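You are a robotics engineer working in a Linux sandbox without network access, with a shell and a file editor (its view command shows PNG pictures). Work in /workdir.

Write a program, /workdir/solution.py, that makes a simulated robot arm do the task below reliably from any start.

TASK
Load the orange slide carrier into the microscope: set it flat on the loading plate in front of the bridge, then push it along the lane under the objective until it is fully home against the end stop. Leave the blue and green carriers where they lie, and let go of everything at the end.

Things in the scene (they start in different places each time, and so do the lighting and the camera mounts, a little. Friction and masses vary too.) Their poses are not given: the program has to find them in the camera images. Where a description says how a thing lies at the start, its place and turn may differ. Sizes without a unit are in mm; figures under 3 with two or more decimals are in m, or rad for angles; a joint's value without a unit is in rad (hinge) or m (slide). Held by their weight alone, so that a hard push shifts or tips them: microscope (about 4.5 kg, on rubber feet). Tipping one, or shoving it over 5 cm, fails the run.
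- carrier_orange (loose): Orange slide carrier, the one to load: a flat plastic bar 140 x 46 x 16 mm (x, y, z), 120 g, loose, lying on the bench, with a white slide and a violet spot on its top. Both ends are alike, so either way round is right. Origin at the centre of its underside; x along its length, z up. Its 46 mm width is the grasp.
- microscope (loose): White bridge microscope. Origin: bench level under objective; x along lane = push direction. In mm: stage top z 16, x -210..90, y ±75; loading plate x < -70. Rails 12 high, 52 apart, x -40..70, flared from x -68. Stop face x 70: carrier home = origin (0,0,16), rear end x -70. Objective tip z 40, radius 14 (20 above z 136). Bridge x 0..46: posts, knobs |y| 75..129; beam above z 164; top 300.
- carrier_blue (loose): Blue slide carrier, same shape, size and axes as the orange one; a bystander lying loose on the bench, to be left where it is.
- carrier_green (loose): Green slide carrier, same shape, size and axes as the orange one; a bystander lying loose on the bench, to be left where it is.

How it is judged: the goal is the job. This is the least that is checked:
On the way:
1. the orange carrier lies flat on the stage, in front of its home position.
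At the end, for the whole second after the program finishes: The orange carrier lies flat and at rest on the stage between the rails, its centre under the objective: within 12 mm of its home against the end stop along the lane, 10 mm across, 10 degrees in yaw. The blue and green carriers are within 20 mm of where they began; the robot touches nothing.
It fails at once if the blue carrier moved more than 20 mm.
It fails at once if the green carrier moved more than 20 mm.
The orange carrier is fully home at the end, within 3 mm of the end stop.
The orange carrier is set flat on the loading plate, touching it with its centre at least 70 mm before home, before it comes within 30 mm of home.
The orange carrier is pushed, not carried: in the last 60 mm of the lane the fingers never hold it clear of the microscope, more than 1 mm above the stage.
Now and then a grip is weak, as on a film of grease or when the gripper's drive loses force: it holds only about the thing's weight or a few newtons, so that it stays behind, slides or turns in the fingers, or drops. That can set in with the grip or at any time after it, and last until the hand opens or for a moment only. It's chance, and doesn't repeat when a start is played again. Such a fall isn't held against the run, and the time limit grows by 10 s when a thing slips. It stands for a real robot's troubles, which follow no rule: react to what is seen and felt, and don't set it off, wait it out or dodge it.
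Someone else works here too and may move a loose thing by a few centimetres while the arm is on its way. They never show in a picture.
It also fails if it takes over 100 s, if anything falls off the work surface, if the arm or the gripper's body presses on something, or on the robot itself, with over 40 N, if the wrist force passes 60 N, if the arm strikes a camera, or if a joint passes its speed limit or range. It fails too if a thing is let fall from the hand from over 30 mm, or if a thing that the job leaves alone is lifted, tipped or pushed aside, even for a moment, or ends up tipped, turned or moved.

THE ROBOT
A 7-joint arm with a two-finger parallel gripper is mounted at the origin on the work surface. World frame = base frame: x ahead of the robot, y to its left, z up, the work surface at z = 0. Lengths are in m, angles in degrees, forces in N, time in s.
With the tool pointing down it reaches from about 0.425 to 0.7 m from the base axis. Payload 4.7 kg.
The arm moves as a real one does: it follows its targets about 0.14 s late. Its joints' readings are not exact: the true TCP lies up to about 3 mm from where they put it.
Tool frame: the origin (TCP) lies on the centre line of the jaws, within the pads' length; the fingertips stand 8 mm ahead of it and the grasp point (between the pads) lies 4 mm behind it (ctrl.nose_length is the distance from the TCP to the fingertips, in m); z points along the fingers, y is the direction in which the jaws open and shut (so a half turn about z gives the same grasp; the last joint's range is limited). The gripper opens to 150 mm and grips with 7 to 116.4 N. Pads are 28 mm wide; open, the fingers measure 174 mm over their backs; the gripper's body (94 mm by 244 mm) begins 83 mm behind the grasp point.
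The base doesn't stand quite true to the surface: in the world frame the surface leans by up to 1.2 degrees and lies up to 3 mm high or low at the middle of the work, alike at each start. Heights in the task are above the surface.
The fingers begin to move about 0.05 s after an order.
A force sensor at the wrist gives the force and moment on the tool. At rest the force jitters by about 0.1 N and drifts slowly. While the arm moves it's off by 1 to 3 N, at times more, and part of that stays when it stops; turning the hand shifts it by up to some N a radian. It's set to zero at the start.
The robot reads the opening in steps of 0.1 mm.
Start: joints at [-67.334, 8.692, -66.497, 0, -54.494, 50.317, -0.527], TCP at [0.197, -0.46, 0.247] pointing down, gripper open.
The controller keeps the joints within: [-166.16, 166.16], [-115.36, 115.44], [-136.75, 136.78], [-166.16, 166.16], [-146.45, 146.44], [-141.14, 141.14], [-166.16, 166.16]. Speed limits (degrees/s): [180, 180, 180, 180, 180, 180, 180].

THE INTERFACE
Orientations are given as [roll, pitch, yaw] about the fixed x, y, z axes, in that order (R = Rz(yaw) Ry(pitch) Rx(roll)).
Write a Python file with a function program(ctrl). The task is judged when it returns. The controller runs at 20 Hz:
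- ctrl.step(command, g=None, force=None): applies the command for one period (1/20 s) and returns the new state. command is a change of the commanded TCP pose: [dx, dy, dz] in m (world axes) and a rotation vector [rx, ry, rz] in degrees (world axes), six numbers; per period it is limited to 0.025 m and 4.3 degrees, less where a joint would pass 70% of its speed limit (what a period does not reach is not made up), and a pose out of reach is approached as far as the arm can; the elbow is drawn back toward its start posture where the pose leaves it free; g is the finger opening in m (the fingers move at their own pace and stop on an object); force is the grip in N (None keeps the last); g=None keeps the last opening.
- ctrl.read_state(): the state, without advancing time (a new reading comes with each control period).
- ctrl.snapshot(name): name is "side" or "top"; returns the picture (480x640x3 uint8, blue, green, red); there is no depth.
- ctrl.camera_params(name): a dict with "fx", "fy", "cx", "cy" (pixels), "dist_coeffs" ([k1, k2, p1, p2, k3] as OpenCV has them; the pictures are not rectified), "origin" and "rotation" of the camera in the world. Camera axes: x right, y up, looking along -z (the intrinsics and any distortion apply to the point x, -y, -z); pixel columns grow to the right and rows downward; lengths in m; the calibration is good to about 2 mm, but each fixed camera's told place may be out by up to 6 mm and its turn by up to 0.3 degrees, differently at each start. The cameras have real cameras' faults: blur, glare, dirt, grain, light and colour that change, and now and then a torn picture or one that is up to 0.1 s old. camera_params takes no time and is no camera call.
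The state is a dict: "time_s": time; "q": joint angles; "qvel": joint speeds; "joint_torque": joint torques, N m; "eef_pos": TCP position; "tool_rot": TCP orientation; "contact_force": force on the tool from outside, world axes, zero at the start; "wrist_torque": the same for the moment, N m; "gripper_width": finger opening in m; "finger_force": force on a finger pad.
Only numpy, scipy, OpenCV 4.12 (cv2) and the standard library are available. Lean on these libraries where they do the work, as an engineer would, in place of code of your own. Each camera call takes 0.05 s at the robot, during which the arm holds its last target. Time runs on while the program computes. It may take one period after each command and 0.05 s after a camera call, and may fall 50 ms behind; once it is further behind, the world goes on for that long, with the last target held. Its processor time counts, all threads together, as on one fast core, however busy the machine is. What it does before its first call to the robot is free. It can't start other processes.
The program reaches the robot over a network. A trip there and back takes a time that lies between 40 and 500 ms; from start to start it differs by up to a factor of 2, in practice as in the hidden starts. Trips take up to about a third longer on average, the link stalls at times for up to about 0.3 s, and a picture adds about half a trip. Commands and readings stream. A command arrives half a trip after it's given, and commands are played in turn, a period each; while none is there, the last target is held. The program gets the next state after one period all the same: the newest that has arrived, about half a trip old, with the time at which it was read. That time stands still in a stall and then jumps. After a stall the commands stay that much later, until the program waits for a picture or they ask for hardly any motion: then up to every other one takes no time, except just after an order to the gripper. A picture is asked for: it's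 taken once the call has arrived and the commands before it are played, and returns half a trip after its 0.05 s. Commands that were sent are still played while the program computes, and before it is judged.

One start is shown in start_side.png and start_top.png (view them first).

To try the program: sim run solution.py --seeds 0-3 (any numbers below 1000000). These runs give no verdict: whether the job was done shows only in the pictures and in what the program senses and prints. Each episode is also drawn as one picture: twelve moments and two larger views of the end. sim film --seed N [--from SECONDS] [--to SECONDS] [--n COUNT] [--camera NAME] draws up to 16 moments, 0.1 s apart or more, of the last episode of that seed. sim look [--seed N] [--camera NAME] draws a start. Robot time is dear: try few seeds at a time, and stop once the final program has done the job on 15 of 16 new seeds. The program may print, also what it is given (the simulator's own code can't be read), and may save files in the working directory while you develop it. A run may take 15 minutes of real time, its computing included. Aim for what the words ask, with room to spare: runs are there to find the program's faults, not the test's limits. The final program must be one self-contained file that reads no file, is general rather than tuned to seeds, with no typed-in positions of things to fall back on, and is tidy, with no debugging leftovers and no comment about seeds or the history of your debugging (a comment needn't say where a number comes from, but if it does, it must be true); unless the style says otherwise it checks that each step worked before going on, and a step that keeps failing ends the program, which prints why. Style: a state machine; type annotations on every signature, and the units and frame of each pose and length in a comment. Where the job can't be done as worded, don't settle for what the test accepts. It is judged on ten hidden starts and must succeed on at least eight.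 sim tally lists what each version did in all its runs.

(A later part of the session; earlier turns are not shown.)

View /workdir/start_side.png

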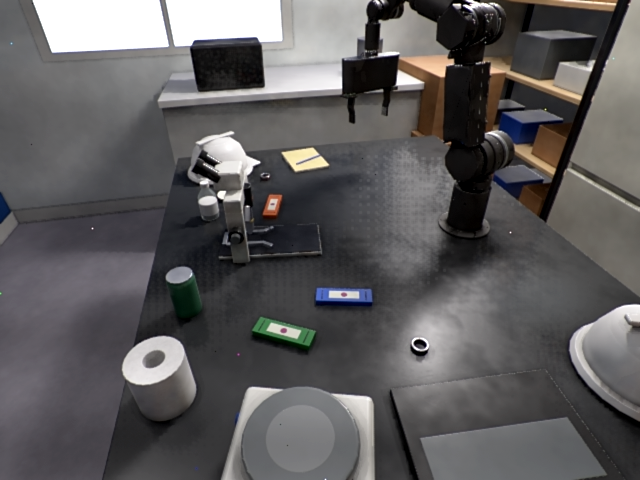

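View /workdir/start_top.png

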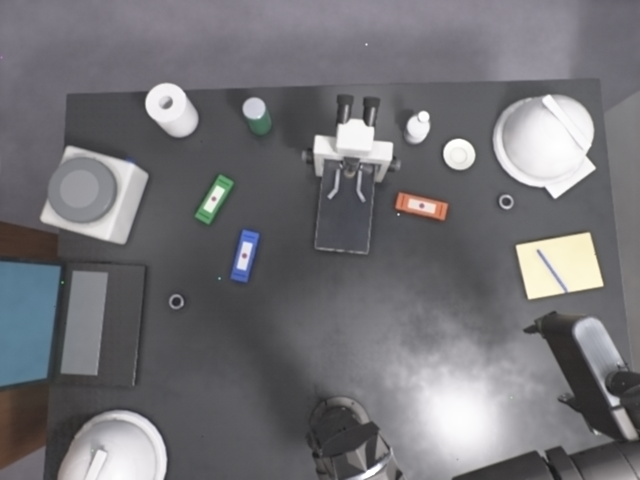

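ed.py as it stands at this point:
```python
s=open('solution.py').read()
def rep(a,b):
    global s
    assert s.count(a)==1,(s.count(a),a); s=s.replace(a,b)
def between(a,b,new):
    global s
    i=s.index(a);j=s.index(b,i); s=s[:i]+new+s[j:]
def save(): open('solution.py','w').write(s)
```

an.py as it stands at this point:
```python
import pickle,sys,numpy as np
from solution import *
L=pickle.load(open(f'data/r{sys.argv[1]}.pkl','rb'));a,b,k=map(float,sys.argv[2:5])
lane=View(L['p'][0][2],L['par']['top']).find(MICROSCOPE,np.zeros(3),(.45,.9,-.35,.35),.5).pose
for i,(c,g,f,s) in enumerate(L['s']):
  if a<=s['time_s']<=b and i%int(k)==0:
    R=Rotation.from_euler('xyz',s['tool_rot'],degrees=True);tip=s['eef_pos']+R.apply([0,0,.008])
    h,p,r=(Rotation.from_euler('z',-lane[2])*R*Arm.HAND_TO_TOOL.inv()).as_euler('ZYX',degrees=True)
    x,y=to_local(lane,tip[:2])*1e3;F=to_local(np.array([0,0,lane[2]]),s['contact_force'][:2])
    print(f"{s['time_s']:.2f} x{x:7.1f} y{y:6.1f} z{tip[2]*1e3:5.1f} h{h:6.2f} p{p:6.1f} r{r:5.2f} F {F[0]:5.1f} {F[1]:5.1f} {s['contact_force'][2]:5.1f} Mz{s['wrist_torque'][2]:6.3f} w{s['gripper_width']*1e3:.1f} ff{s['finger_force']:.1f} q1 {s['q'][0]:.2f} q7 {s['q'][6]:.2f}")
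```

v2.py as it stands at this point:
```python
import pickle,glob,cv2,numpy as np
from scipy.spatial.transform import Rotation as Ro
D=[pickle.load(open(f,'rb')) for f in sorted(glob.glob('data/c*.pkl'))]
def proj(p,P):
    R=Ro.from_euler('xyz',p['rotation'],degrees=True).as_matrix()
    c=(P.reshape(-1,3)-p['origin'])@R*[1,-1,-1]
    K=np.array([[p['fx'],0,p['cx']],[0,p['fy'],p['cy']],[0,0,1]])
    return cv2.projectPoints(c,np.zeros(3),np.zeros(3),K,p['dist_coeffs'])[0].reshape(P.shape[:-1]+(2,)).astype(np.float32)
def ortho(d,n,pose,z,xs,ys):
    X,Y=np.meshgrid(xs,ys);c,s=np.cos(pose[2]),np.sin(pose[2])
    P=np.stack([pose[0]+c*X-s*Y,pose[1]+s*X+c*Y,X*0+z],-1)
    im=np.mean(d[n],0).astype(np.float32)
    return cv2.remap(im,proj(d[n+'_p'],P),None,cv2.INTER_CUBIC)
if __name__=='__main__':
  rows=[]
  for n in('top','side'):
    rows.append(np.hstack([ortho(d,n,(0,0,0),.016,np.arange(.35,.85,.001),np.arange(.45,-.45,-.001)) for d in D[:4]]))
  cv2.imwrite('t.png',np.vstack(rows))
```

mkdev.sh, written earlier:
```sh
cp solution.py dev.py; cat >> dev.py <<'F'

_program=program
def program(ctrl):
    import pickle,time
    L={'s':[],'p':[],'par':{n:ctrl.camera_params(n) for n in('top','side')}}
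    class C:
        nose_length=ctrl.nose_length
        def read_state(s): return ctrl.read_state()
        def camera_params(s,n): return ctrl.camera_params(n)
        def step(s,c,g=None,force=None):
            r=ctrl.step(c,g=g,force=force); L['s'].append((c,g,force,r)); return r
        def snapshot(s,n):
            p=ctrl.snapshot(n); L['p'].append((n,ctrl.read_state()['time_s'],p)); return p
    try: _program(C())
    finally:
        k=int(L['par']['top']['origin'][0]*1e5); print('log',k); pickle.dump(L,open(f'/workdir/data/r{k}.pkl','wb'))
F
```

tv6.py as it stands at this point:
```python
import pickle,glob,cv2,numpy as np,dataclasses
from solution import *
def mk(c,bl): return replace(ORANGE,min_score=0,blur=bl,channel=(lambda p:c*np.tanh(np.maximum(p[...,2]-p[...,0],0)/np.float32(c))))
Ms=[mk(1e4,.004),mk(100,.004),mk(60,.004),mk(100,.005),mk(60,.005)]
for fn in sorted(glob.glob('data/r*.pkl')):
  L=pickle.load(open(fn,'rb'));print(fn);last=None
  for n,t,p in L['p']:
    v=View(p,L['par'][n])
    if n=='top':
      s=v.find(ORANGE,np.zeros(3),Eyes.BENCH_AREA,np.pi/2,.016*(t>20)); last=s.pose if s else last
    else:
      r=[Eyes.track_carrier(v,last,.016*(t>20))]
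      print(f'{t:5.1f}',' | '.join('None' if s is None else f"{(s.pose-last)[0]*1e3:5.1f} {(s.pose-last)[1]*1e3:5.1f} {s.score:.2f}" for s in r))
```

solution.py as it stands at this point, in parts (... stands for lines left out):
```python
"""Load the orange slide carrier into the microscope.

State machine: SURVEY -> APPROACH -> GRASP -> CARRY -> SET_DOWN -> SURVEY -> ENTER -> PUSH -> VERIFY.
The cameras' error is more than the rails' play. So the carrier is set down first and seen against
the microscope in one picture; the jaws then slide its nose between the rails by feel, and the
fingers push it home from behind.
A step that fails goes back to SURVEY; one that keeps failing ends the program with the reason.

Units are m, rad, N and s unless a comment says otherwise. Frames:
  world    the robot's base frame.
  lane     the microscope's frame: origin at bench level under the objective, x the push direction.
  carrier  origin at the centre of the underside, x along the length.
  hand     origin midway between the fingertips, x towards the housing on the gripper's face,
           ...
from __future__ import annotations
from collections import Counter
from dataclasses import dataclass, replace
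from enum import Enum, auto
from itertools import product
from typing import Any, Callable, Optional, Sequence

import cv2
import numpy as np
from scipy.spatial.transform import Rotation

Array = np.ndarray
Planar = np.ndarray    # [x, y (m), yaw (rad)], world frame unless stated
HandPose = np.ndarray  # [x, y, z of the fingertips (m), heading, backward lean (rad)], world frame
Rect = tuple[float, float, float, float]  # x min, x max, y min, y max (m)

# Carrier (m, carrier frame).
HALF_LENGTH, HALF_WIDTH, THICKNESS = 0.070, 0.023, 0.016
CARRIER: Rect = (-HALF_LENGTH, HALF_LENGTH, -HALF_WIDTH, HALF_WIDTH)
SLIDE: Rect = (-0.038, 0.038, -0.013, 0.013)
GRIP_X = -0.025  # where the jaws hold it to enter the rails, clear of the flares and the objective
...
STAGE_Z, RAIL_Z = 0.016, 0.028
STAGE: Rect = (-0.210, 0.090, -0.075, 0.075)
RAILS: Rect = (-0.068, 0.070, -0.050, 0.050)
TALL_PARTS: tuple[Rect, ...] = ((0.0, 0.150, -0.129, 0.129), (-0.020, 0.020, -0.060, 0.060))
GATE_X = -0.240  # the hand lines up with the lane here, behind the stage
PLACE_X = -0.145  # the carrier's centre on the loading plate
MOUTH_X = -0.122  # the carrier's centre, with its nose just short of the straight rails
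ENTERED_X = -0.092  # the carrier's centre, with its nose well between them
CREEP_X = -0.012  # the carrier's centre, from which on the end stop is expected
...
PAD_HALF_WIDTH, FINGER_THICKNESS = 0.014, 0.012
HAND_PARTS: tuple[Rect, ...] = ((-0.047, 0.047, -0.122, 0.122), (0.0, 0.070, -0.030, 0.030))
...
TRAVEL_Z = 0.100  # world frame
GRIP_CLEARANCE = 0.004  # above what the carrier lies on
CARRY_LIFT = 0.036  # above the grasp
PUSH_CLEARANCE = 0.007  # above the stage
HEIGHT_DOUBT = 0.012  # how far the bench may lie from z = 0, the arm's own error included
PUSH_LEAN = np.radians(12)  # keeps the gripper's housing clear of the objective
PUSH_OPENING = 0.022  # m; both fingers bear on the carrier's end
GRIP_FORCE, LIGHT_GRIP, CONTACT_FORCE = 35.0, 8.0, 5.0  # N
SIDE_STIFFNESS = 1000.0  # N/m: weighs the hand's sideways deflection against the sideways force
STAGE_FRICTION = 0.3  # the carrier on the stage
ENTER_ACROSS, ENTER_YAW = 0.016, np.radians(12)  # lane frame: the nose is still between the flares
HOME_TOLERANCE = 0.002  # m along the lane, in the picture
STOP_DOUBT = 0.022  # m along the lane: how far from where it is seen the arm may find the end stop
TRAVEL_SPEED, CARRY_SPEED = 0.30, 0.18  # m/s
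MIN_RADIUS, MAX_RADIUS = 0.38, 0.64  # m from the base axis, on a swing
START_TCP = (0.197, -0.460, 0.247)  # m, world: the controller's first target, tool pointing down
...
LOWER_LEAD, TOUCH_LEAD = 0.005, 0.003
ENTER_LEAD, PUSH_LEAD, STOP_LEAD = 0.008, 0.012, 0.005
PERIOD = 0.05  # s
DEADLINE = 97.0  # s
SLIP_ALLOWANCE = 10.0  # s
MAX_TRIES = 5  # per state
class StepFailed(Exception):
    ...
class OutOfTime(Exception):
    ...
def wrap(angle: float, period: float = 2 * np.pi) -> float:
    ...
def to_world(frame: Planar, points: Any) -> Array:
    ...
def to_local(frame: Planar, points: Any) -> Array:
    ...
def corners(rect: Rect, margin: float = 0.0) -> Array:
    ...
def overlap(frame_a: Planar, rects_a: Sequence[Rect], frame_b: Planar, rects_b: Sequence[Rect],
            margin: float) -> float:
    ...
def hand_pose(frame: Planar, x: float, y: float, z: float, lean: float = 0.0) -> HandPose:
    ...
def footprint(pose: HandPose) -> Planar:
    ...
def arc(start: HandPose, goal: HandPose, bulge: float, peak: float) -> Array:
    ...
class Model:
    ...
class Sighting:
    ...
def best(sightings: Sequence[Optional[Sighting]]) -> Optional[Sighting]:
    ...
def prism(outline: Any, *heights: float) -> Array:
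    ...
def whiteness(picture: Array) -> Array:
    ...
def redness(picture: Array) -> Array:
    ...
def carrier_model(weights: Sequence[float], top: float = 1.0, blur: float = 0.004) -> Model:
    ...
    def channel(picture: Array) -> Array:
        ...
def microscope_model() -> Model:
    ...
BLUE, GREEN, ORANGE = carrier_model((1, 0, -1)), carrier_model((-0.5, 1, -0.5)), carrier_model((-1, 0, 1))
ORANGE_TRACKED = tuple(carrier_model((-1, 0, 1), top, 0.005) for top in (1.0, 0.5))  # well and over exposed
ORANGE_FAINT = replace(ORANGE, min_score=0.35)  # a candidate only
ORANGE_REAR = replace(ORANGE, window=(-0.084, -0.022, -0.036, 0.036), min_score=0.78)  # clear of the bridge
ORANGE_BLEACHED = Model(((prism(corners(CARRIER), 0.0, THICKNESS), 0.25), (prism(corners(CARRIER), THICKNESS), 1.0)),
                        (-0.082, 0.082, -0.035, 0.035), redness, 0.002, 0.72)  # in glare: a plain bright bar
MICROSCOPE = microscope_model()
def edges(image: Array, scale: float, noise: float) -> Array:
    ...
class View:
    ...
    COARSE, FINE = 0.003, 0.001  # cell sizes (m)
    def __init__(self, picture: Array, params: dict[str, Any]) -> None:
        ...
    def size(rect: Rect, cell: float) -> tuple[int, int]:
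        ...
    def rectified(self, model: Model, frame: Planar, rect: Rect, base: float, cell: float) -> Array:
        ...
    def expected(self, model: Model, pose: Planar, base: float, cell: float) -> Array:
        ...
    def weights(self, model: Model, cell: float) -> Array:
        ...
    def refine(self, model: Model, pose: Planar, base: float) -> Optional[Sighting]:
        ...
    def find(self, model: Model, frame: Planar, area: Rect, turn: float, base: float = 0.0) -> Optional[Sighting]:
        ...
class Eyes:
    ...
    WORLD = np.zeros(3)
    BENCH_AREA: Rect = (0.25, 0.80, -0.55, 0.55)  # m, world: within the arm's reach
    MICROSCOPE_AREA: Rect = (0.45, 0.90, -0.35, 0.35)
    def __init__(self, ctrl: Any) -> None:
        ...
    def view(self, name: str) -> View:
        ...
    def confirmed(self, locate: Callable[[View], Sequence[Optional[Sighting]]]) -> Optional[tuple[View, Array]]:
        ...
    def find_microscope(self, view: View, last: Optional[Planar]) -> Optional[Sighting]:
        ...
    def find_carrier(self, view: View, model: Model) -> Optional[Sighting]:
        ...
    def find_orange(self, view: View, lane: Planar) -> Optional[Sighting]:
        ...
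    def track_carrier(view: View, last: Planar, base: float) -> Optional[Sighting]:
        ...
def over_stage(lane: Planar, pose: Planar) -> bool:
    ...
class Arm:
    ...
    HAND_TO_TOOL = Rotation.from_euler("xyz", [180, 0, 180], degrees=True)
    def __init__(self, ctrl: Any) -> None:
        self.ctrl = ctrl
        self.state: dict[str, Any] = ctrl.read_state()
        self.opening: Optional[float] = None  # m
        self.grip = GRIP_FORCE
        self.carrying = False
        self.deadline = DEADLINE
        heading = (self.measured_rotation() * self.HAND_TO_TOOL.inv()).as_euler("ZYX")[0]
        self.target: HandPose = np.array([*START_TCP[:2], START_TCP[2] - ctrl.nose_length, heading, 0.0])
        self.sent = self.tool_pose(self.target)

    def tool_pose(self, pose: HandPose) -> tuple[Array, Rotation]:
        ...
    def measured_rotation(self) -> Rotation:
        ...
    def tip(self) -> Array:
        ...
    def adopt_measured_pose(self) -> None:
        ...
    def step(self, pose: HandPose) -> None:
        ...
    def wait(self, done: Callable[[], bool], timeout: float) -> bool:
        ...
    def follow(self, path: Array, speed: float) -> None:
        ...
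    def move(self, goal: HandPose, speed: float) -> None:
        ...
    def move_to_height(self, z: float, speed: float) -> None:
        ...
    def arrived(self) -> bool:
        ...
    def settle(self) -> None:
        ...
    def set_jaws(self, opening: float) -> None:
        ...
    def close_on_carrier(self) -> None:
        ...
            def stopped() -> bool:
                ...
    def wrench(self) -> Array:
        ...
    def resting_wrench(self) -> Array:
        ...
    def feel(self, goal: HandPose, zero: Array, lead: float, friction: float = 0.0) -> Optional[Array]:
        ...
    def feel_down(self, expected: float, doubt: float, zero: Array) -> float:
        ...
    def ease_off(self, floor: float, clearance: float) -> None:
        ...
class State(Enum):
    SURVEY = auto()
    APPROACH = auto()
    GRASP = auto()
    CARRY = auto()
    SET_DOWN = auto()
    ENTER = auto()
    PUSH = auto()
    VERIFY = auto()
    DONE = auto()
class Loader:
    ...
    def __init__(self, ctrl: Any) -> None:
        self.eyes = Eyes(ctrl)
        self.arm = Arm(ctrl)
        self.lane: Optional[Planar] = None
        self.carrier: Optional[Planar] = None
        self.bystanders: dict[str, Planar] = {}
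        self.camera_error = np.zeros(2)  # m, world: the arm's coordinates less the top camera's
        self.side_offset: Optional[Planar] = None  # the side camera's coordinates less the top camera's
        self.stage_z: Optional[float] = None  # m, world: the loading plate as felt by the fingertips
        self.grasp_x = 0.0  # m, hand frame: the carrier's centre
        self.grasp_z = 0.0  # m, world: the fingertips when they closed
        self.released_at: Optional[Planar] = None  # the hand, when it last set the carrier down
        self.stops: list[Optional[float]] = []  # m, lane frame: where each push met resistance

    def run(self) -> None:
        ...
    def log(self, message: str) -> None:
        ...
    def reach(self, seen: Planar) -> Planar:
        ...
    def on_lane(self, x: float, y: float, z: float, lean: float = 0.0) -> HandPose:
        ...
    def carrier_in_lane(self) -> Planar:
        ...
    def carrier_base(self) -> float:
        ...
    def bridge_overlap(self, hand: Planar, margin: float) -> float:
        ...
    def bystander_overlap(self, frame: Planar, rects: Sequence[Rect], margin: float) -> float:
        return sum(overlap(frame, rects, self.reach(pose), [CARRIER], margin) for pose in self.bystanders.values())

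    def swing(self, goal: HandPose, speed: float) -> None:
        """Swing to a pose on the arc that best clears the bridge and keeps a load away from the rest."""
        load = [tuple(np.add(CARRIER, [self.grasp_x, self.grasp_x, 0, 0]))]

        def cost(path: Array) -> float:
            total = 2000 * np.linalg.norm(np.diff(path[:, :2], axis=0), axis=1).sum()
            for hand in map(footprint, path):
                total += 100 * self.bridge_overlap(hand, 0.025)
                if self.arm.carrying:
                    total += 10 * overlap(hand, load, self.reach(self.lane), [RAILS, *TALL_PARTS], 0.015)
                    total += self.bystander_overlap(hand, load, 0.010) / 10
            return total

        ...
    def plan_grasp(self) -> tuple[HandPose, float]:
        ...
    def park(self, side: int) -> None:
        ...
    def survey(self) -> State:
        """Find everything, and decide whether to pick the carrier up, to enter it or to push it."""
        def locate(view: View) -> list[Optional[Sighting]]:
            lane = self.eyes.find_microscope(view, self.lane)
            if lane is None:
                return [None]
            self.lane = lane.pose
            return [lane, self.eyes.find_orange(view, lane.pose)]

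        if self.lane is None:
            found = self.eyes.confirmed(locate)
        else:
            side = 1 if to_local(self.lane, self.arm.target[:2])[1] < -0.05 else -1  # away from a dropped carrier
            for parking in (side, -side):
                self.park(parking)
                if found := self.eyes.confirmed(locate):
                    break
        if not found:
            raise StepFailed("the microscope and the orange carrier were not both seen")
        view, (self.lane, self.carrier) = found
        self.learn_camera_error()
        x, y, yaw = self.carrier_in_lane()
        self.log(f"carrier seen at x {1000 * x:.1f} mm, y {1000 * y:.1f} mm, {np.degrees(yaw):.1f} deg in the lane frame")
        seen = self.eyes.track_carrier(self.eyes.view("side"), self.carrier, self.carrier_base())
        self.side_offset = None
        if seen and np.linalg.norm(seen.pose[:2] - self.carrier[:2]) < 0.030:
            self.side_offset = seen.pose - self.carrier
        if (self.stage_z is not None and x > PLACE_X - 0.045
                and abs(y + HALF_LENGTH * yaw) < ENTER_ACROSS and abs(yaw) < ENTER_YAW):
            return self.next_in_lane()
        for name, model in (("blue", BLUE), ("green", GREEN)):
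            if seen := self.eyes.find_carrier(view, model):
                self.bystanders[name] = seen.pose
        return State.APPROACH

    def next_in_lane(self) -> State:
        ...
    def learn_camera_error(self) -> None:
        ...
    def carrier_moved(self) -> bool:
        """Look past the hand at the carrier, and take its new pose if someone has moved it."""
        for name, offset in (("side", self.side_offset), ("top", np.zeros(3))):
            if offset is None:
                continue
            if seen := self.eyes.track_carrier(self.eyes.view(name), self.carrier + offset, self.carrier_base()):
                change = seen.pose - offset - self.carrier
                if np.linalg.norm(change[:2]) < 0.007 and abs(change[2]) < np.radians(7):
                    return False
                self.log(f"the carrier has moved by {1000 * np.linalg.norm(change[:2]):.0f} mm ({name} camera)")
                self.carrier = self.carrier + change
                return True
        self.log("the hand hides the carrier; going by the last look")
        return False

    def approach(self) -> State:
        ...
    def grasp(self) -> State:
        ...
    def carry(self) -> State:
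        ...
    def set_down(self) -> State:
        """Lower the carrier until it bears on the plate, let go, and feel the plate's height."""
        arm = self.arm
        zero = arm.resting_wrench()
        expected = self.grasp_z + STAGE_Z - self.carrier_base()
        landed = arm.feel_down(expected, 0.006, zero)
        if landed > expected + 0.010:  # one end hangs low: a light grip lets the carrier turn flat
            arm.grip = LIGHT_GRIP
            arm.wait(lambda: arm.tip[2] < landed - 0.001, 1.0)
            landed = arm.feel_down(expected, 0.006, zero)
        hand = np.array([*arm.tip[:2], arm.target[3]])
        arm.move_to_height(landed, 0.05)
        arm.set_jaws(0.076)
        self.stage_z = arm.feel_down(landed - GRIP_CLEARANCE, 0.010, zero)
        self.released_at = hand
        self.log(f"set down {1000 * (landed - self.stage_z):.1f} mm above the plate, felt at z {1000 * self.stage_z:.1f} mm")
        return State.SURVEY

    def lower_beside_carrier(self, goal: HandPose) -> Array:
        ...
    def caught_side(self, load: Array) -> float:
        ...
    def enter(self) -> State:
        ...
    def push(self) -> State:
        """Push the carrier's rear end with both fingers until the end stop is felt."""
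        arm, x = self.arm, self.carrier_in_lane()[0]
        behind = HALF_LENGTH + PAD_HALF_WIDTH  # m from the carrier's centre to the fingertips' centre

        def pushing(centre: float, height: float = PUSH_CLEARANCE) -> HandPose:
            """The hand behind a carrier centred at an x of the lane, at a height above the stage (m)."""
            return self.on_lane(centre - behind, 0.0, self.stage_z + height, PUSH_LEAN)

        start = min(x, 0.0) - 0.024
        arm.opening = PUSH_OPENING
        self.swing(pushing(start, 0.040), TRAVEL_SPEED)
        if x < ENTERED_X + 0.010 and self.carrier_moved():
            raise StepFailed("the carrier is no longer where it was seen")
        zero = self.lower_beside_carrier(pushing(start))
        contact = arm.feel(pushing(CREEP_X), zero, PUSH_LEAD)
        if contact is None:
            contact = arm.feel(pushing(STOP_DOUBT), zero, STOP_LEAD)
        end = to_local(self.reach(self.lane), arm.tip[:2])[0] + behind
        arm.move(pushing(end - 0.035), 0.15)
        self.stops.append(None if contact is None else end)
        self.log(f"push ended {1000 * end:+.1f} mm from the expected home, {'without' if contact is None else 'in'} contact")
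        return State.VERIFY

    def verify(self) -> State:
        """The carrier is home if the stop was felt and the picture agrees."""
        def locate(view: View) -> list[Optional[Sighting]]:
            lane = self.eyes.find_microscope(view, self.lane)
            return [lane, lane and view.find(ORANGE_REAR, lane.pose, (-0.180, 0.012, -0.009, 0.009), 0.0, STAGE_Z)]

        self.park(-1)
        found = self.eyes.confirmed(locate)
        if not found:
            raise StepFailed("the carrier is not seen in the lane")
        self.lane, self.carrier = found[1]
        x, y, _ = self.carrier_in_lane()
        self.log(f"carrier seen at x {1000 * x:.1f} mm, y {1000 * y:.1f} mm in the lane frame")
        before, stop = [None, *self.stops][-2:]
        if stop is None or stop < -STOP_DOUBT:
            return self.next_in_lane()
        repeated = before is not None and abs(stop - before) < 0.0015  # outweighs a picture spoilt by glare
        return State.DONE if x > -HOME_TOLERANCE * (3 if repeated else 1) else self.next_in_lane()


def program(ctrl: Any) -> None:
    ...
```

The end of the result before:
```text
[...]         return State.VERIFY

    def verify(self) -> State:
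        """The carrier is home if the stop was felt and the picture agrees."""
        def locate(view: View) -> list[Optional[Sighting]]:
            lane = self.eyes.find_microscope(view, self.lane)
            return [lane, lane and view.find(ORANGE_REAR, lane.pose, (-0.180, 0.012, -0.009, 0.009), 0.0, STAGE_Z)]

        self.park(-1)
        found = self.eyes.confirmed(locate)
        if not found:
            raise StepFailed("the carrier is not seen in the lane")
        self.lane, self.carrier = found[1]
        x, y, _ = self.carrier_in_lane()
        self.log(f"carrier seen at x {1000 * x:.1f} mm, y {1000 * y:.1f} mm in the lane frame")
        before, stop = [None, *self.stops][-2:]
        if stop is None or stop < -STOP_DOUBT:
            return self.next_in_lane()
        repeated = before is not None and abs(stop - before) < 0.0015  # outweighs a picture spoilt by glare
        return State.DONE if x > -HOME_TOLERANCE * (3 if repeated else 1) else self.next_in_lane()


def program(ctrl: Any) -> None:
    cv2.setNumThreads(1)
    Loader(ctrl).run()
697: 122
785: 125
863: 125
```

```bash
cd /workdir; cat > e8.py <<'E'
from ed import *
rep('''self.log(f"carrier seen at x {1000 * x:.1f} mm, y {1000 * y:.1f} mm, {np.degrees(yaw):.1f} deg in the lane frame")''','''self.log(f"carrier at x {1000 * x:.1f} mm, y {1000 * y:.1f} mm, {np.degrees(yaw):.1f} deg in the lane frame")''')
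rep('"carrier seen at x {1000 * x:.1f} mm, y {1000 * y:.1f} mm in','"carrier at x {1000 * x:.1f} mm, y {1000 * y:.1f} mm in')
rep('''self.log(f"set down {1000 * (landed - self.stage_z):.1f} mm above the plate, felt at z {1000 * self.stage_z:.1f} mm")''','''self.log(f"set down with the fingertips at z {1000 * landed:.1f} mm, plate at z {1000 * self.stage_z:.1f} mm")''')
rep('''self.log(f"push ended {1000 * end:+.1f} mm from the expected home, {'without' if contact is None else 'in'} contact")''','''self.log(f"push ended at x {1000 * end:+.1f} mm {'without' if contact is None else 'in'} contact")''')
rep("        def cost(path: Array) -> float:\n",'        def cost(path: Array) -> float:\n            """Length (m) and overlaps (mm^2), weighted by how much each matters."""\n')
rep('''        self.log("the hand hides the carrier; going by the last look")''','''        self.log("the carrier is not seen past the hand; going by the last look")''')
rep('''        self.stops: list[Optional[float]] = []  # m, lane frame: where each push met resistance''','''        self.stops: list[Optional[float]] = []  # m, lane frame: the carrier's centre when each push was stopped''')
rep("fingers push it home from behind.\nA step that fails goes back to SURVEY; one that keeps failing ends the program with the reason.","fingers push it home from behind. A step that fails goes back to SURVEY (to CARRY if the carrier is\nstill in the hand); one that keeps failing ends the program with the reason.")
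rep('''        self.sent = self.tool_pose(self.target)
''','''        self.sent = self.tool_pose(self.target)  # the target as a TCP position (m) and rotation, world
''')
rep("Planar = np.ndarray    #","Planar = np.ndarray  #")
save()
E
python3 e8.py; awk 'length>120{print FNR": "length}' solution.py; sim run solution.py --seeds 100-103
```

```text
seed 100: ran (66.62 s, 0.43 s of it while the program computed)
  peaks (forces smoothed over 0.04 s; joint_speed as a share of its limit): {'wrist_N': 18.96, 'joint_speed': 0.46}
  printed:
    [  1.0 s] carrier at x -124.3 mm, y 220.4 mm, 39.1 deg in the lane frame
    [ 14.9 s] grasped 3.9 mm above a surface felt at z -4.1 mm
    [ 23.8 s] set down with the fingertips at z 19.4 mm, plate at z 15.6 mm
    [ 27.3 s] carrier at x -137.3 mm, y -5.9 mm, 1.8 deg in the lane frame
    [ 39.1 s] the carrier's nose is between the rails
    [ 50.3 s] push ended at x +2.6 mm in contact
    [ 53.8 s] carrier at x -2.1 mm, y 1.5 mm in the lane frame
    [ 61.8 s] push ended at x +2.6 mm in contact
    [ 65.2 s] carrier at x -2.0 mm, y 1.4 mm in the lane frame
    [ 65.2 s] done: the orange carrier is home
seed 101: ran (59.56 s, 0.38 s of it while the program computed)
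  peaks (forces smoothed over 0.04 s; joint_speed as a share of its limit): {'wrist_N': 19.82, 'joint_speed': 0.44}
  printed:
    [  1.2 s] carrier at x -248.3 mm, y -237.4 mm, -67.7 deg in the lane frame
    [ 15.6 s] grasped 3.1 mm above a surface felt at z 5.3 mm
    [ 26.4 s] set down with the fingertips at z 21.0 mm, plate at z 17.5 mm
    [ 29.9 s] carrier at x -145.8 mm, y 2.3 mm, 1.1 deg in the lane frame
    [ 42.7 s] the carrier's nose is between the rails
    [ 54.7 s] push ended at x +0.9 mm in contact
    [ 58.1 s] carrier at x 0.5 mm, y 1.5 mm in the lane frame
    [ 58.1 s] done: the orange carrier is home
seed 102: ran (87.96 s, 0.38 s of it while the program computed)
  peaks (forces smoothed over 0.04 s; joint_speed as a share of its limit): {'wrist_N': 28.53, 'joint_speed': 0.47}; upsets: ['carrier_orange was moved 26 mm at 5.3 s']
  printed:
    [  1.0 s] carrier at x -180.4 mm, y 352.1 mm, 29.3 deg in the lane frame
    [  6.8 s] the carrier has moved by 26 mm (side camera)
    [ 16.6 s] grasped 4.5 mm above a surface felt at z -4.9 mm
    [ 26.6 s] set down with the fingertips at z 21.1 mm, plate at z 16.7 mm
    [ 30.2 s] carrier at x -146.2 mm, y 6.3 mm, 1.6 deg in the lane frame
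    [ 42.9 s] the carrier's nose is between the rails
    [ 47.8 s] push ended at x -114.7 mm in contact
    [ 50.9 s] carrier at x -90.7 mm, y 0.2 mm in the lane frame
    [ 56.6 s] push ended at x -113.6 mm in contact
    [ 59.7 s] carrier at x -90.8 mm, y 0.2 mm in the lane frame
    [ 65.5 s] push ended at x -113.7 mm in contact
    [ 68.6 s] carrier at x -90.9 mm, y 0.2 mm in the lane frame
    [ 74.3 s] push ended at x -113.6 mm in contact
    [ 77.5 s] carrier at x -90.8 mm, y 0.2 mm in the lane frame
    [ 83.4 s] push ended at x -112.7 mm in contact
    [ 86.5 s] carrier at x -90.9 mm, y 0.1 mm in the lane frame
    [ 86.5 s] giving up: PUSH was tried 5 times and the job is not done
seed 103: ran (77.18 s, 0.36 s of it while the program computed)
  peaks (forces smoothed over 0.04 s; joint_speed as a share of its limit): {'wrist_N': 23.84, 'joint_speed': 0.44}; upsets: ['carrier_orange was moved 18 mm at 4.9 s']
  printed:
    [  0.9 s] carrier at x -249.2 mm, y 489.5 mm, 77.8 deg in the lane frame
    [  6.7 s] the carrier has moved by 16 mm (side camera)
    [ 16.4 s] grasped 3.5 mm above a surface felt at z -4.9 mm
    [ 27.0 s] set down with the fingertips at z 21.0 mm, plate at z 17.5 mm
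    [ 30.4 s] carrier at x -155.7 mm, y 13.1 mm, 1.0 deg in the lane frame
    [ 42.4 s] the carrier's nose is between the rails
    [ 47.5 s] push ended at x -113.7 mm in contact
    [ 50.4 s] carrier at x -93.2 mm, y 0.6 mm in the lane frame
    [ 61.5 s] push ended at x -0.6 mm in contact
    [ 64.8 s] carrier at x -3.0 mm, y 1.2 mm in the lane frame
    [ 72.4 s] push ended at x -0.8 mm in contact
    [ 75.8 s] carrier at x -2.8 mm, y 1.3 mm in the lane frame
    [ 75.8 s] done: the orange carrier is home
seed 100 drawn, picture: /workdir/pics/film_32_100.png
seed 101 drawn, picture: /workdir/pics/film_32_101.png
seed 102 drawn, picture: /workdir/pics/film_32_102.png
seed 103 drawn, picture: /workdir/pics/film_32_103.png
4 run
```

```bash
cd /workdir; cat > e9.py <<'E'
from ed import *
between("        start = min(x, 0.0) - 0.024","        end = to_local(self.reach",'''        # The hand dips as it starts forward, so it starts high and glides down behind the carrier.
        start, x = min(x, 0.0) - 0.032, min(x, 0.0)
        arm.opening = PUSH_OPENING
        self.swing(pushing(start, 0.040), TRAVEL_SPEED)
        if x < ENTERED_X + 0.010 and self.carrier_moved():
            raise StepFailed("the carrier is no longer where it was seen")
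        zero = self.lower_beside_carrier(pushing(start, PUSH_CLEARANCE + 0.006))
        for centre, lead in ((x + CREEP_X, PUSH_LEAD), (CREEP_X, PUSH_LEAD), (STOP_DOUBT, STOP_LEAD)):
            contact = arm.feel(pushing(centre), zero, lead)
            if contact is not None:
                break
''')
rep("        arm, x = self.arm, self.carrier_in_lane()[0]\n        behind","        arm, x = self.arm, min(self.carrier_in_lane()[0], 0.0)\n        behind")
rep("start, x = min(x, 0.0) - 0.032, min(x, 0.0)","start = x - 0.032")
save()
E
python3 e9.py; sh mkdev.sh; sim run dev.py --seeds 102-103
```

```text
seed 102: ran (59.05 s, 1.06 s of it while the program computed)
  peaks (forces smoothed over 0.04 s; joint_speed as a share of its limit): {'wrist_N': 19.97, 'joint_speed': 0.46}; upsets: ['carrier_orange was moved 26 mm at 5.4 s']
  printed:
    [  1.1 s] carrier at x -180.3 mm, y 352.1 mm, 29.3 deg in the lane frame
       lane [714.8 -38.9  -4.3] car [561.2 325.7  25. ] side [-2.8 -9.   0.6] ['blue', 'green']
    [  6.9 s] the carrier has moved by 25 mm (side camera)
    [ 16.7 s] grasped 4.7 mm above a surface felt at z -4.9 mm
    [ 27.1 s] set down with the fingertips at z 21.4 mm, plate at z 16.7 mm
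    [ 30.8 s] carrier at x -146.7 mm, y 6.1 mm, 1.4 deg in the lane frame
       lane [714.9 -38.9  -4.3] car [569.1 -21.9  -2.8] side [ -5.4 -18.5  -0.4] ['blue', 'green']
    [ 43.4 s] the carrier's nose is between the rails
    [ 54.0 s] push ended at x -4.9 mm in contact
    [ 57.5 s] carrier at x 0.3 mm, y 1.7 mm in the lane frame
    [ 57.5 s] done: the orange carrier is home
    log 35129
seed 103: ran (70.63 s, 1.15 s of it while the program computed)
  peaks (forces smoothed over 0.04 s; joint_speed as a share of its limit): {'wrist_N': 20.92, 'joint_speed': 0.43}; upsets: ['carrier_orange was moved 18 mm at 5.3 s']
  printed:
    [  1.1 s] carrier at x -249.3 mm, y 489.5 mm, 77.8 deg in the lane frame
       lane [700.  -53.7   8.3] car [382.8 394.8  86. ] side [-4.3 -3.6 -0.3] ['blue', 'green']
    [  7.1 s] the carrier has moved by 17 mm (side camera)
    [ 18.1 s] grasped 3.3 mm above a surface felt at z -4.9 mm
    [ 28.5 s] set down with the fingertips at z 20.8 mm, plate at z 17.5 mm
    [ 31.9 s] carrier at x -154.6 mm, y 12.8 mm, 1.2 deg in the lane frame
       lane [700.1 -53.9   8.3] car [545.3 -63.5   9.5] side [ -3.6 -10.6   0.8] ['blue', 'green']
    [ 44.4 s] the carrier's nose is between the rails
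    [ 54.9 s] push ended at x -0.6 mm in contact
    [ 58.2 s] carrier at x -2.9 mm, y 1.5 mm in the lane frame
    [ 65.5 s] push ended at x -0.7 mm in contact
    [ 69.1 s] carrier at x -2.9 mm, y 1.5 mm in the lane frame
    [ 69.1 s] done: the orange carrier is home
    log 36189
seed 102 drawn, picture: /workdir/pics/film_34_102.png
seed 103 drawn, picture: /workdir/pics/film_34_103.png
2 run
```

```bash
cd /workdir; python3 an.py 36189 47.5 55.2 4 | cut -c1-90; python3 an.py 35129 46.5 50 3 | cut -c1-90; cat > pv2.py <<'E'
import pickle,glob,cv2,numpy as np
from solution import *
from v2 import ortho
o=[]
for fn in sorted(glob.glob('data/r*.pkl')):
  L=pickle.load(open(fn,'rb'));n,t,p=L['p'][-1]
  v=View(p,L['par']['top']);m=v.find(MICROSCOPE,np.zeros(3),(.45,.9,-.35,.35),.5)
  if n!='top' or not m: continue
  r=v.find(ORANGE_REAR,m.pose,(-.02,.012,-.009,.009),0,.016)
  if not r: continue
  xs=np.arange(-.1,-.01,.0002)
  im=ortho({n:[p],n+'_p':L['par'][n]},n,m.pose,.032,xs,np.arange(.055,-.055,-.0002))
  g=im[235:315].mean(0);g=g[:,0]*.114+g[:,1]*.587+g[:,2]*.299;d=np.gradient(cv2.GaussianBlur(g[None],(0,0),5)[0])
  pk=lambda a,b,s:xs[(k:=np.where((xs>a)&(xs<b))[0])[np.argmax(s[k])]]*1e3
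  print(fn,f"fit {to_local(m.pose,r.pose[:2])[0]*1e3:.1f} rear edge {pk(-.08,-.062,d)+70:.1f} groove {pk(-.06,-.048,-g)+55:.1f} slide {pk(-.045,-.03,d)+38:.1f}")
  im=np.uint8(im.clip(0,255));cv2.line(im,(150,0),(150,550),(0,0,255));cv2.putText(im,fn[6:11],(5,20),0,.7,(0,255,255));o.append(im)
o=o[:8]
while len(o)%4:o.append(o[0]*0)
cv2.imwrite('t.png',np.vstack([np.hstack(o[i:i+4]) for i in range(0,len(o),4)]))
E
python3 pv2.py
```

View /workdir/t.png

```text
47.66 x -208.5 y -11.9 z 30.3 h  0.24 p -11.9 r 0.00 F  -0.2   0.8   3.5 Mz 0.010 w22.0 ff
47.86 x -207.8 y -11.5 z 25.4 h  0.11 p -11.6 r 0.14 F  -0.2   0.4   3.6 Mz-0.011 w22.0 ff
48.06 x -200.8 y -11.5 z 25.1 h  0.14 p -11.9 r 0.08 F   0.5  -0.0   3.3 Mz 0.002 w22.0 ff
48.25 x -195.7 y -11.7 z 25.9 h  0.19 p -12.1 r 0.01 F  -0.2   0.4   2.8 Mz 0.009 w22.0 ff
48.46 x -192.2 y -11.2 z 25.3 h  0.19 p -12.1 r 0.06 F  -0.2   0.0   2.6 Mz 0.004 w22.0 ff
48.62 x -188.6 y -11.7 z 24.3 h  0.23 p -12.1 r-0.00 F   0.3   0.3   2.9 Mz-0.004 w22.0 ff
48.85 x -183.8 y -11.9 z 24.0 h  0.25 p -12.0 r-0.04 F  -0.1   0.8   3.1 Mz 0.011 w22.0 ff
49.06 x -178.5 y -12.0 z 24.0 h  0.26 p -12.0 r-0.05 F  -0.1   0.7   3.3 Mz 0.003 w22.0 ff
49.27 x -174.0 y -12.0 z 23.9 h  0.25 p -12.0 r-0.04 F  -0.8   0.5   2.8 Mz-0.008 w22.0 ff
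49.46 x -169.4 y -12.0 z 23.9 h  0.25 p -12.0 r-0.05 F   0.1   0.6   3.5 Mz 0.002 w22.0 ff
49.66 x -164.4 y -12.0 z 23.9 h  0.26 p -12.0 r-0.05 F  -0.9   0.4   2.5 Mz 0.005 w22.0 ff
49.78 x -161.7 y -12.0 z 23.9 h  0.26 p -12.0 r-0.05 F  -0.7   0.1   2.4 Mz 0.005 w22.0 ff
50.06 x -154.9 y -12.0 z 24.0 h  0.26 p -12.0 r-0.05 F  -0.2   0.6   3.3 Mz 0.006 w22.0 ff
50.26 x -152.6 y -12.0 z 24.0 h  0.25 p -12.0 r-0.05 F  -0.6   0.3   3.6 Mz 0.002 w22.0 ff
50.46 x -149.4 y -12.0 z 24.0 h  0.25 p -12.0 r-0.05 F  -0.9   0.4   3.3 Mz 0.007 w22.0 ff
50.64 x -145.0 y -12.1 z 24.0 h  0.26 p -12.0 r-0.05 F  -0.7   0.3   2.9 Mz-0.000 w22.0 ff
50.85 x -140.2 y -12.0 z 24.0 h  0.26 p -12.0 r-0.05 F  -0.5   0.7   2.7 Mz-0.001 w22.0 ff
51.06 x -136.5 y -12.0 z 24.0 h  0.26 p -12.0 r-0.05 F   0.3   0.5   2.7 Mz-0.003 w22.0 ff
51.24 x -132.4 y -12.0 z 24.0 h  0.26 p -12.0 r-0.05 F  -0.2  -0.0   3.0 Mz-0.002 w22.0 ff
51.46 x -127.6 y -12.0 z 24.0 h  0.26 p -12.0 r-0.05 F  -0.2   0.1   3.2 Mz 0.003 w22.0 ff
51.66 x -123.6 y -12.0 z 24.0 h  0.26 p -12.0 r-0.05 F  -0.1   0.8   3.2 Mz-0.010 w22.0 ff
51.85 x -119.5 y -12.0 z 24.0 h  0.25 p -12.0 r-0.05 F  -1.3   1.2   3.3 Mz 0.002 w22.0 ff
52.06 x -114.8 y -11.8 z 24.0 h  0.24 p -12.0 r-0.01 F   0.1   0.6   3.0 Mz-0.006 w22.0 ff
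52.25 x -110.9 y -11.7 z 24.0 h  0.23 p -12.0 r-0.01 F  -0.5  -0.1   2.7 Mz-0.007 w22.0 ff
52.46 x -106.5 y -11.7 z 24.0 h  0.23 p -12.0 r-0.01 F  -0.3   0.3   3.4 Mz-0.002 w22.0 ff
52.65 x -102.1 y -11.5 z 24.0 h  0.22 p -12.0 r 0.03 F  -0.2   0.5   2.6 Mz-0.010 w22.0 ff
52.84 x  -98.2 y -11.3 z 24.0 h  0.21 p -12.0 r 0.05 F  -0.6   0.1   3.3 Mz-0.008 w22.0 ff
53.06 x  -95.8 y -11.8 z 24.0 h  0.24 p -12.0 r-0.02 F  -0.2   0.3   2.9 Mz-0.003 w22.0 ff
53.27 x  -94.6 y -12.0 z 24.0 h  0.25 p -12.0 r-0.04 F  -0.3   0.1   3.4 Mz-0.008 w22.0 ff
53.46 x  -92.4 y -12.0 z 24.0 h  0.25 p -12.0 r-0.05 F  -0.1   0.4   2.5 Mz-0.004 w22.0 ff
53.67 x  -90.4 y -12.0 z 24.0 h  0.26 p -12.0 r-0.05 F  -0.3   0.3   3.1 Mz-0.012 w22.0 ff
53.86 x  -88.6 y -12.0 z 24.0 h  0.26 p -12.0 r-0.05 F   0.1   0.4   3.1 Mz-0.011 w22.0 ff
54.06 x  -86.5 y -12.0 z 24.0 h  0.26 p -12.0 r-0.05 F  -0.3   0.5   2.7 Mz-0.001 w22.0 ff
54.26 x  -84.7 y -12.0 z 23.9 h  0.26 p -12.0 r-0.05 F  -0.9   0.1   3.3 Mz-0.008 w22.0 ff
54.46 x  -84.5 y -12.0 z 23.8 h  0.23 p -11.7 r-0.01 F  -5.8   0.7   7.9 Mz 0.026 w22.0 ff
54.64 x  -84.4 y -12.0 z 23.8 h  0.27 p -11.5 r-0.01 F  -9.9   2.2  12.6 Mz 0.072 w22.0 ff
54.86 x  -84.4 y -12.1 z 23.8 h  0.30 p -11.4 r-0.02 F -12.3   2.3  14.5 Mz 0.107 w22.0 ff
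55.06 x  -85.0 y -11.8 z 24.7 h  0.28 p -12.0 r-0.11 F   1.8   1.0   2.7 Mz 0.005 w22.0 ff
46.54 x -209.1 y  -5.8 z 32.9 h  0.27 p -11.8 r-0.09 F   0.9  -1.2   3.6 Mz-0.007 w22.0 ff
46.67 x -209.2 y  -5.8 z 31.8 h  0.27 p -11.8 r-0.09 F   0.2  -1.4   3.4 Mz-0.011 w22.0 ff
46.84 x -208.4 y  -5.8 z 30.4 h  0.27 p -11.9 r-0.09 F   0.8  -1.0   3.5 Mz-0.015 w22.0 ff
46.99 x -207.8 y  -5.7 z 28.8 h  0.28 p -11.9 r-0.09 F   1.3  -0.8   4.4 Mz-0.010 w22.0 ff
47.15 x -208.1 y  -5.7 z 24.2 h  0.28 p -11.6 r-0.09 F   0.6  -0.6   3.2 Mz-0.008 w22.0 ff
47.30 x -202.6 y  -5.7 z 24.1 h  0.28 p -11.8 r-0.09 F   0.8  -0.6   3.2 Mz-0.005 w22.0 ff
47.45 x -197.6 y  -5.6 z 25.0 h  0.28 p -12.0 r-0.09 F   1.1  -0.8   3.6 Mz-0.004 w22.0 ff
47.61 x -196.0 y  -5.6 z 25.1 h  0.28 p -12.0 r-0.09 F   0.5  -0.9   3.6 Mz-0.001 w22.0 ff
47.74 x -194.5 y  -5.6 z 24.9 h  0.28 p -12.0 r-0.09 F  -0.0  -1.2   3.6 Mz 0.001 w22.0 ff
47.90 x -190.9 y  -5.6 z 24.0 h  0.28 p -12.0 r-0.09 F   0.6  -1.6   3.9 Mz-0.007 w22.0 ff
48.05 x -187.9 y  -5.5 z 23.2 h  0.28 p -12.0 r-0.09 F   0.7  -1.2   3.7 Mz-0.006 w22.0 ff
48.21 x -184.2 y  -5.5 z 23.2 h  0.28 p -12.0 r-0.09 F   0.9  -1.2   3.5 Mz-0.009 w22.0 ff
48.35 x -181.3 y  -5.5 z 23.2 h  0.28 p -12.0 r-0.09 F   0.9  -0.9   3.6 Mz-0.002 w22.0 ff
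48.51 x -178.0 y  -5.4 z 23.1 h  0.29 p -12.0 r-0.10 F   0.4  -0.8   3.8 Mz-0.014 w22.0 ff
48.66 x -174.8 y  -5.4 z 23.1 h  0.31 p -12.0 r-0.10 F   0.6  -0.9   3.8 Mz-0.018 w22.0 ff
48.81 x -171.8 y  -4.9 z 23.1 h  0.29 p -12.0 r-0.04 F  -0.3  -0.7   3.4 Mz-0.014 w22.0 ff
48.94 x -168.8 y  -5.0 z 23.1 h  0.28 p -12.0 r-0.04 F   0.1  -1.3   4.0 Mz-0.017 w22.0 ff
49.08 x -165.6 y  -5.2 z 23.1 h  0.27 p -12.0 r-0.04 F   0.9  -1.3   3.3 Mz-0.013 w22.0 ff
49.21 x -163.0 y  -5.4 z 23.1 h  0.24 p -12.0 r-0.04 F   0.5  -0.3   3.7 Mz-0.008 w22.0 ff
49.41 x -158.8 y  -5.5 z 23.1 h  0.23 p -12.0 r-0.05 F   0.6  -1.1   3.0 Mz-0.010 w22.0 ff
49.56 x -155.5 y  -5.5 z 23.2 h  0.25 p -12.0 r-0.05 F   0.6  -0.6   3.1 Mz 0.001 w22.0 ff
49.67 x -153.2 y  -5.5 z 23.1 h  0.25 p -12.0 r-0.05 F   0.3  -0.5   3.4 Mz-0.007 w22.0 ff
49.86 x -149.5 y  -5.5 z 23.2 h  0.25 p -12.0 r-0.05 F  -0.3  -1.0   2.6 Mz-0.008 w22.0 ff
50.00 x -146.5 y  -5.5 z 23.2 h  0.25 p -12.0 r-0.05 F   0.3  -0.5   3.3 Mz-0.009 w22.0 ff
data/r34048.pkl fit -0.9 rear edge -4.2 groove -1.0 slide -3.4
data/r34304.pkl fit -1.1 rear edge -4.2 groove -1.8 slide -3.2
data/r34572.pkl fit 0.7 rear edge -2.8 groove -2.0 slide -1.4
data/r34839.pkl fit 4.7 rear edge -4.4 groove -0.2 slide -4.0
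data/r35129.pkl fit -0.2 rear edge -2.2 groove -2.0 slide -2.4
data/r35179.pkl fit 0.2 rear edge -2.0 groove -0.6 slide -1.6
data/r35218.pkl fit -0.7 rear edge -3.0 groove -0.6 slide -3.8
data/r35873.pkl fit -0.2 rear edge -3.0 groove -0.8 slide -2.4
data/r36189.pkl fit -3.1 rear edge -4.2 groove -1.2 slide -3.8
data/r36586.pkl fit -0.1 rear edge -3.0 groove -1.0 slide -1.4
data/r37438.pkl fit -0.8 rear edge -2.0 groove -1.4 slide -1.8
```

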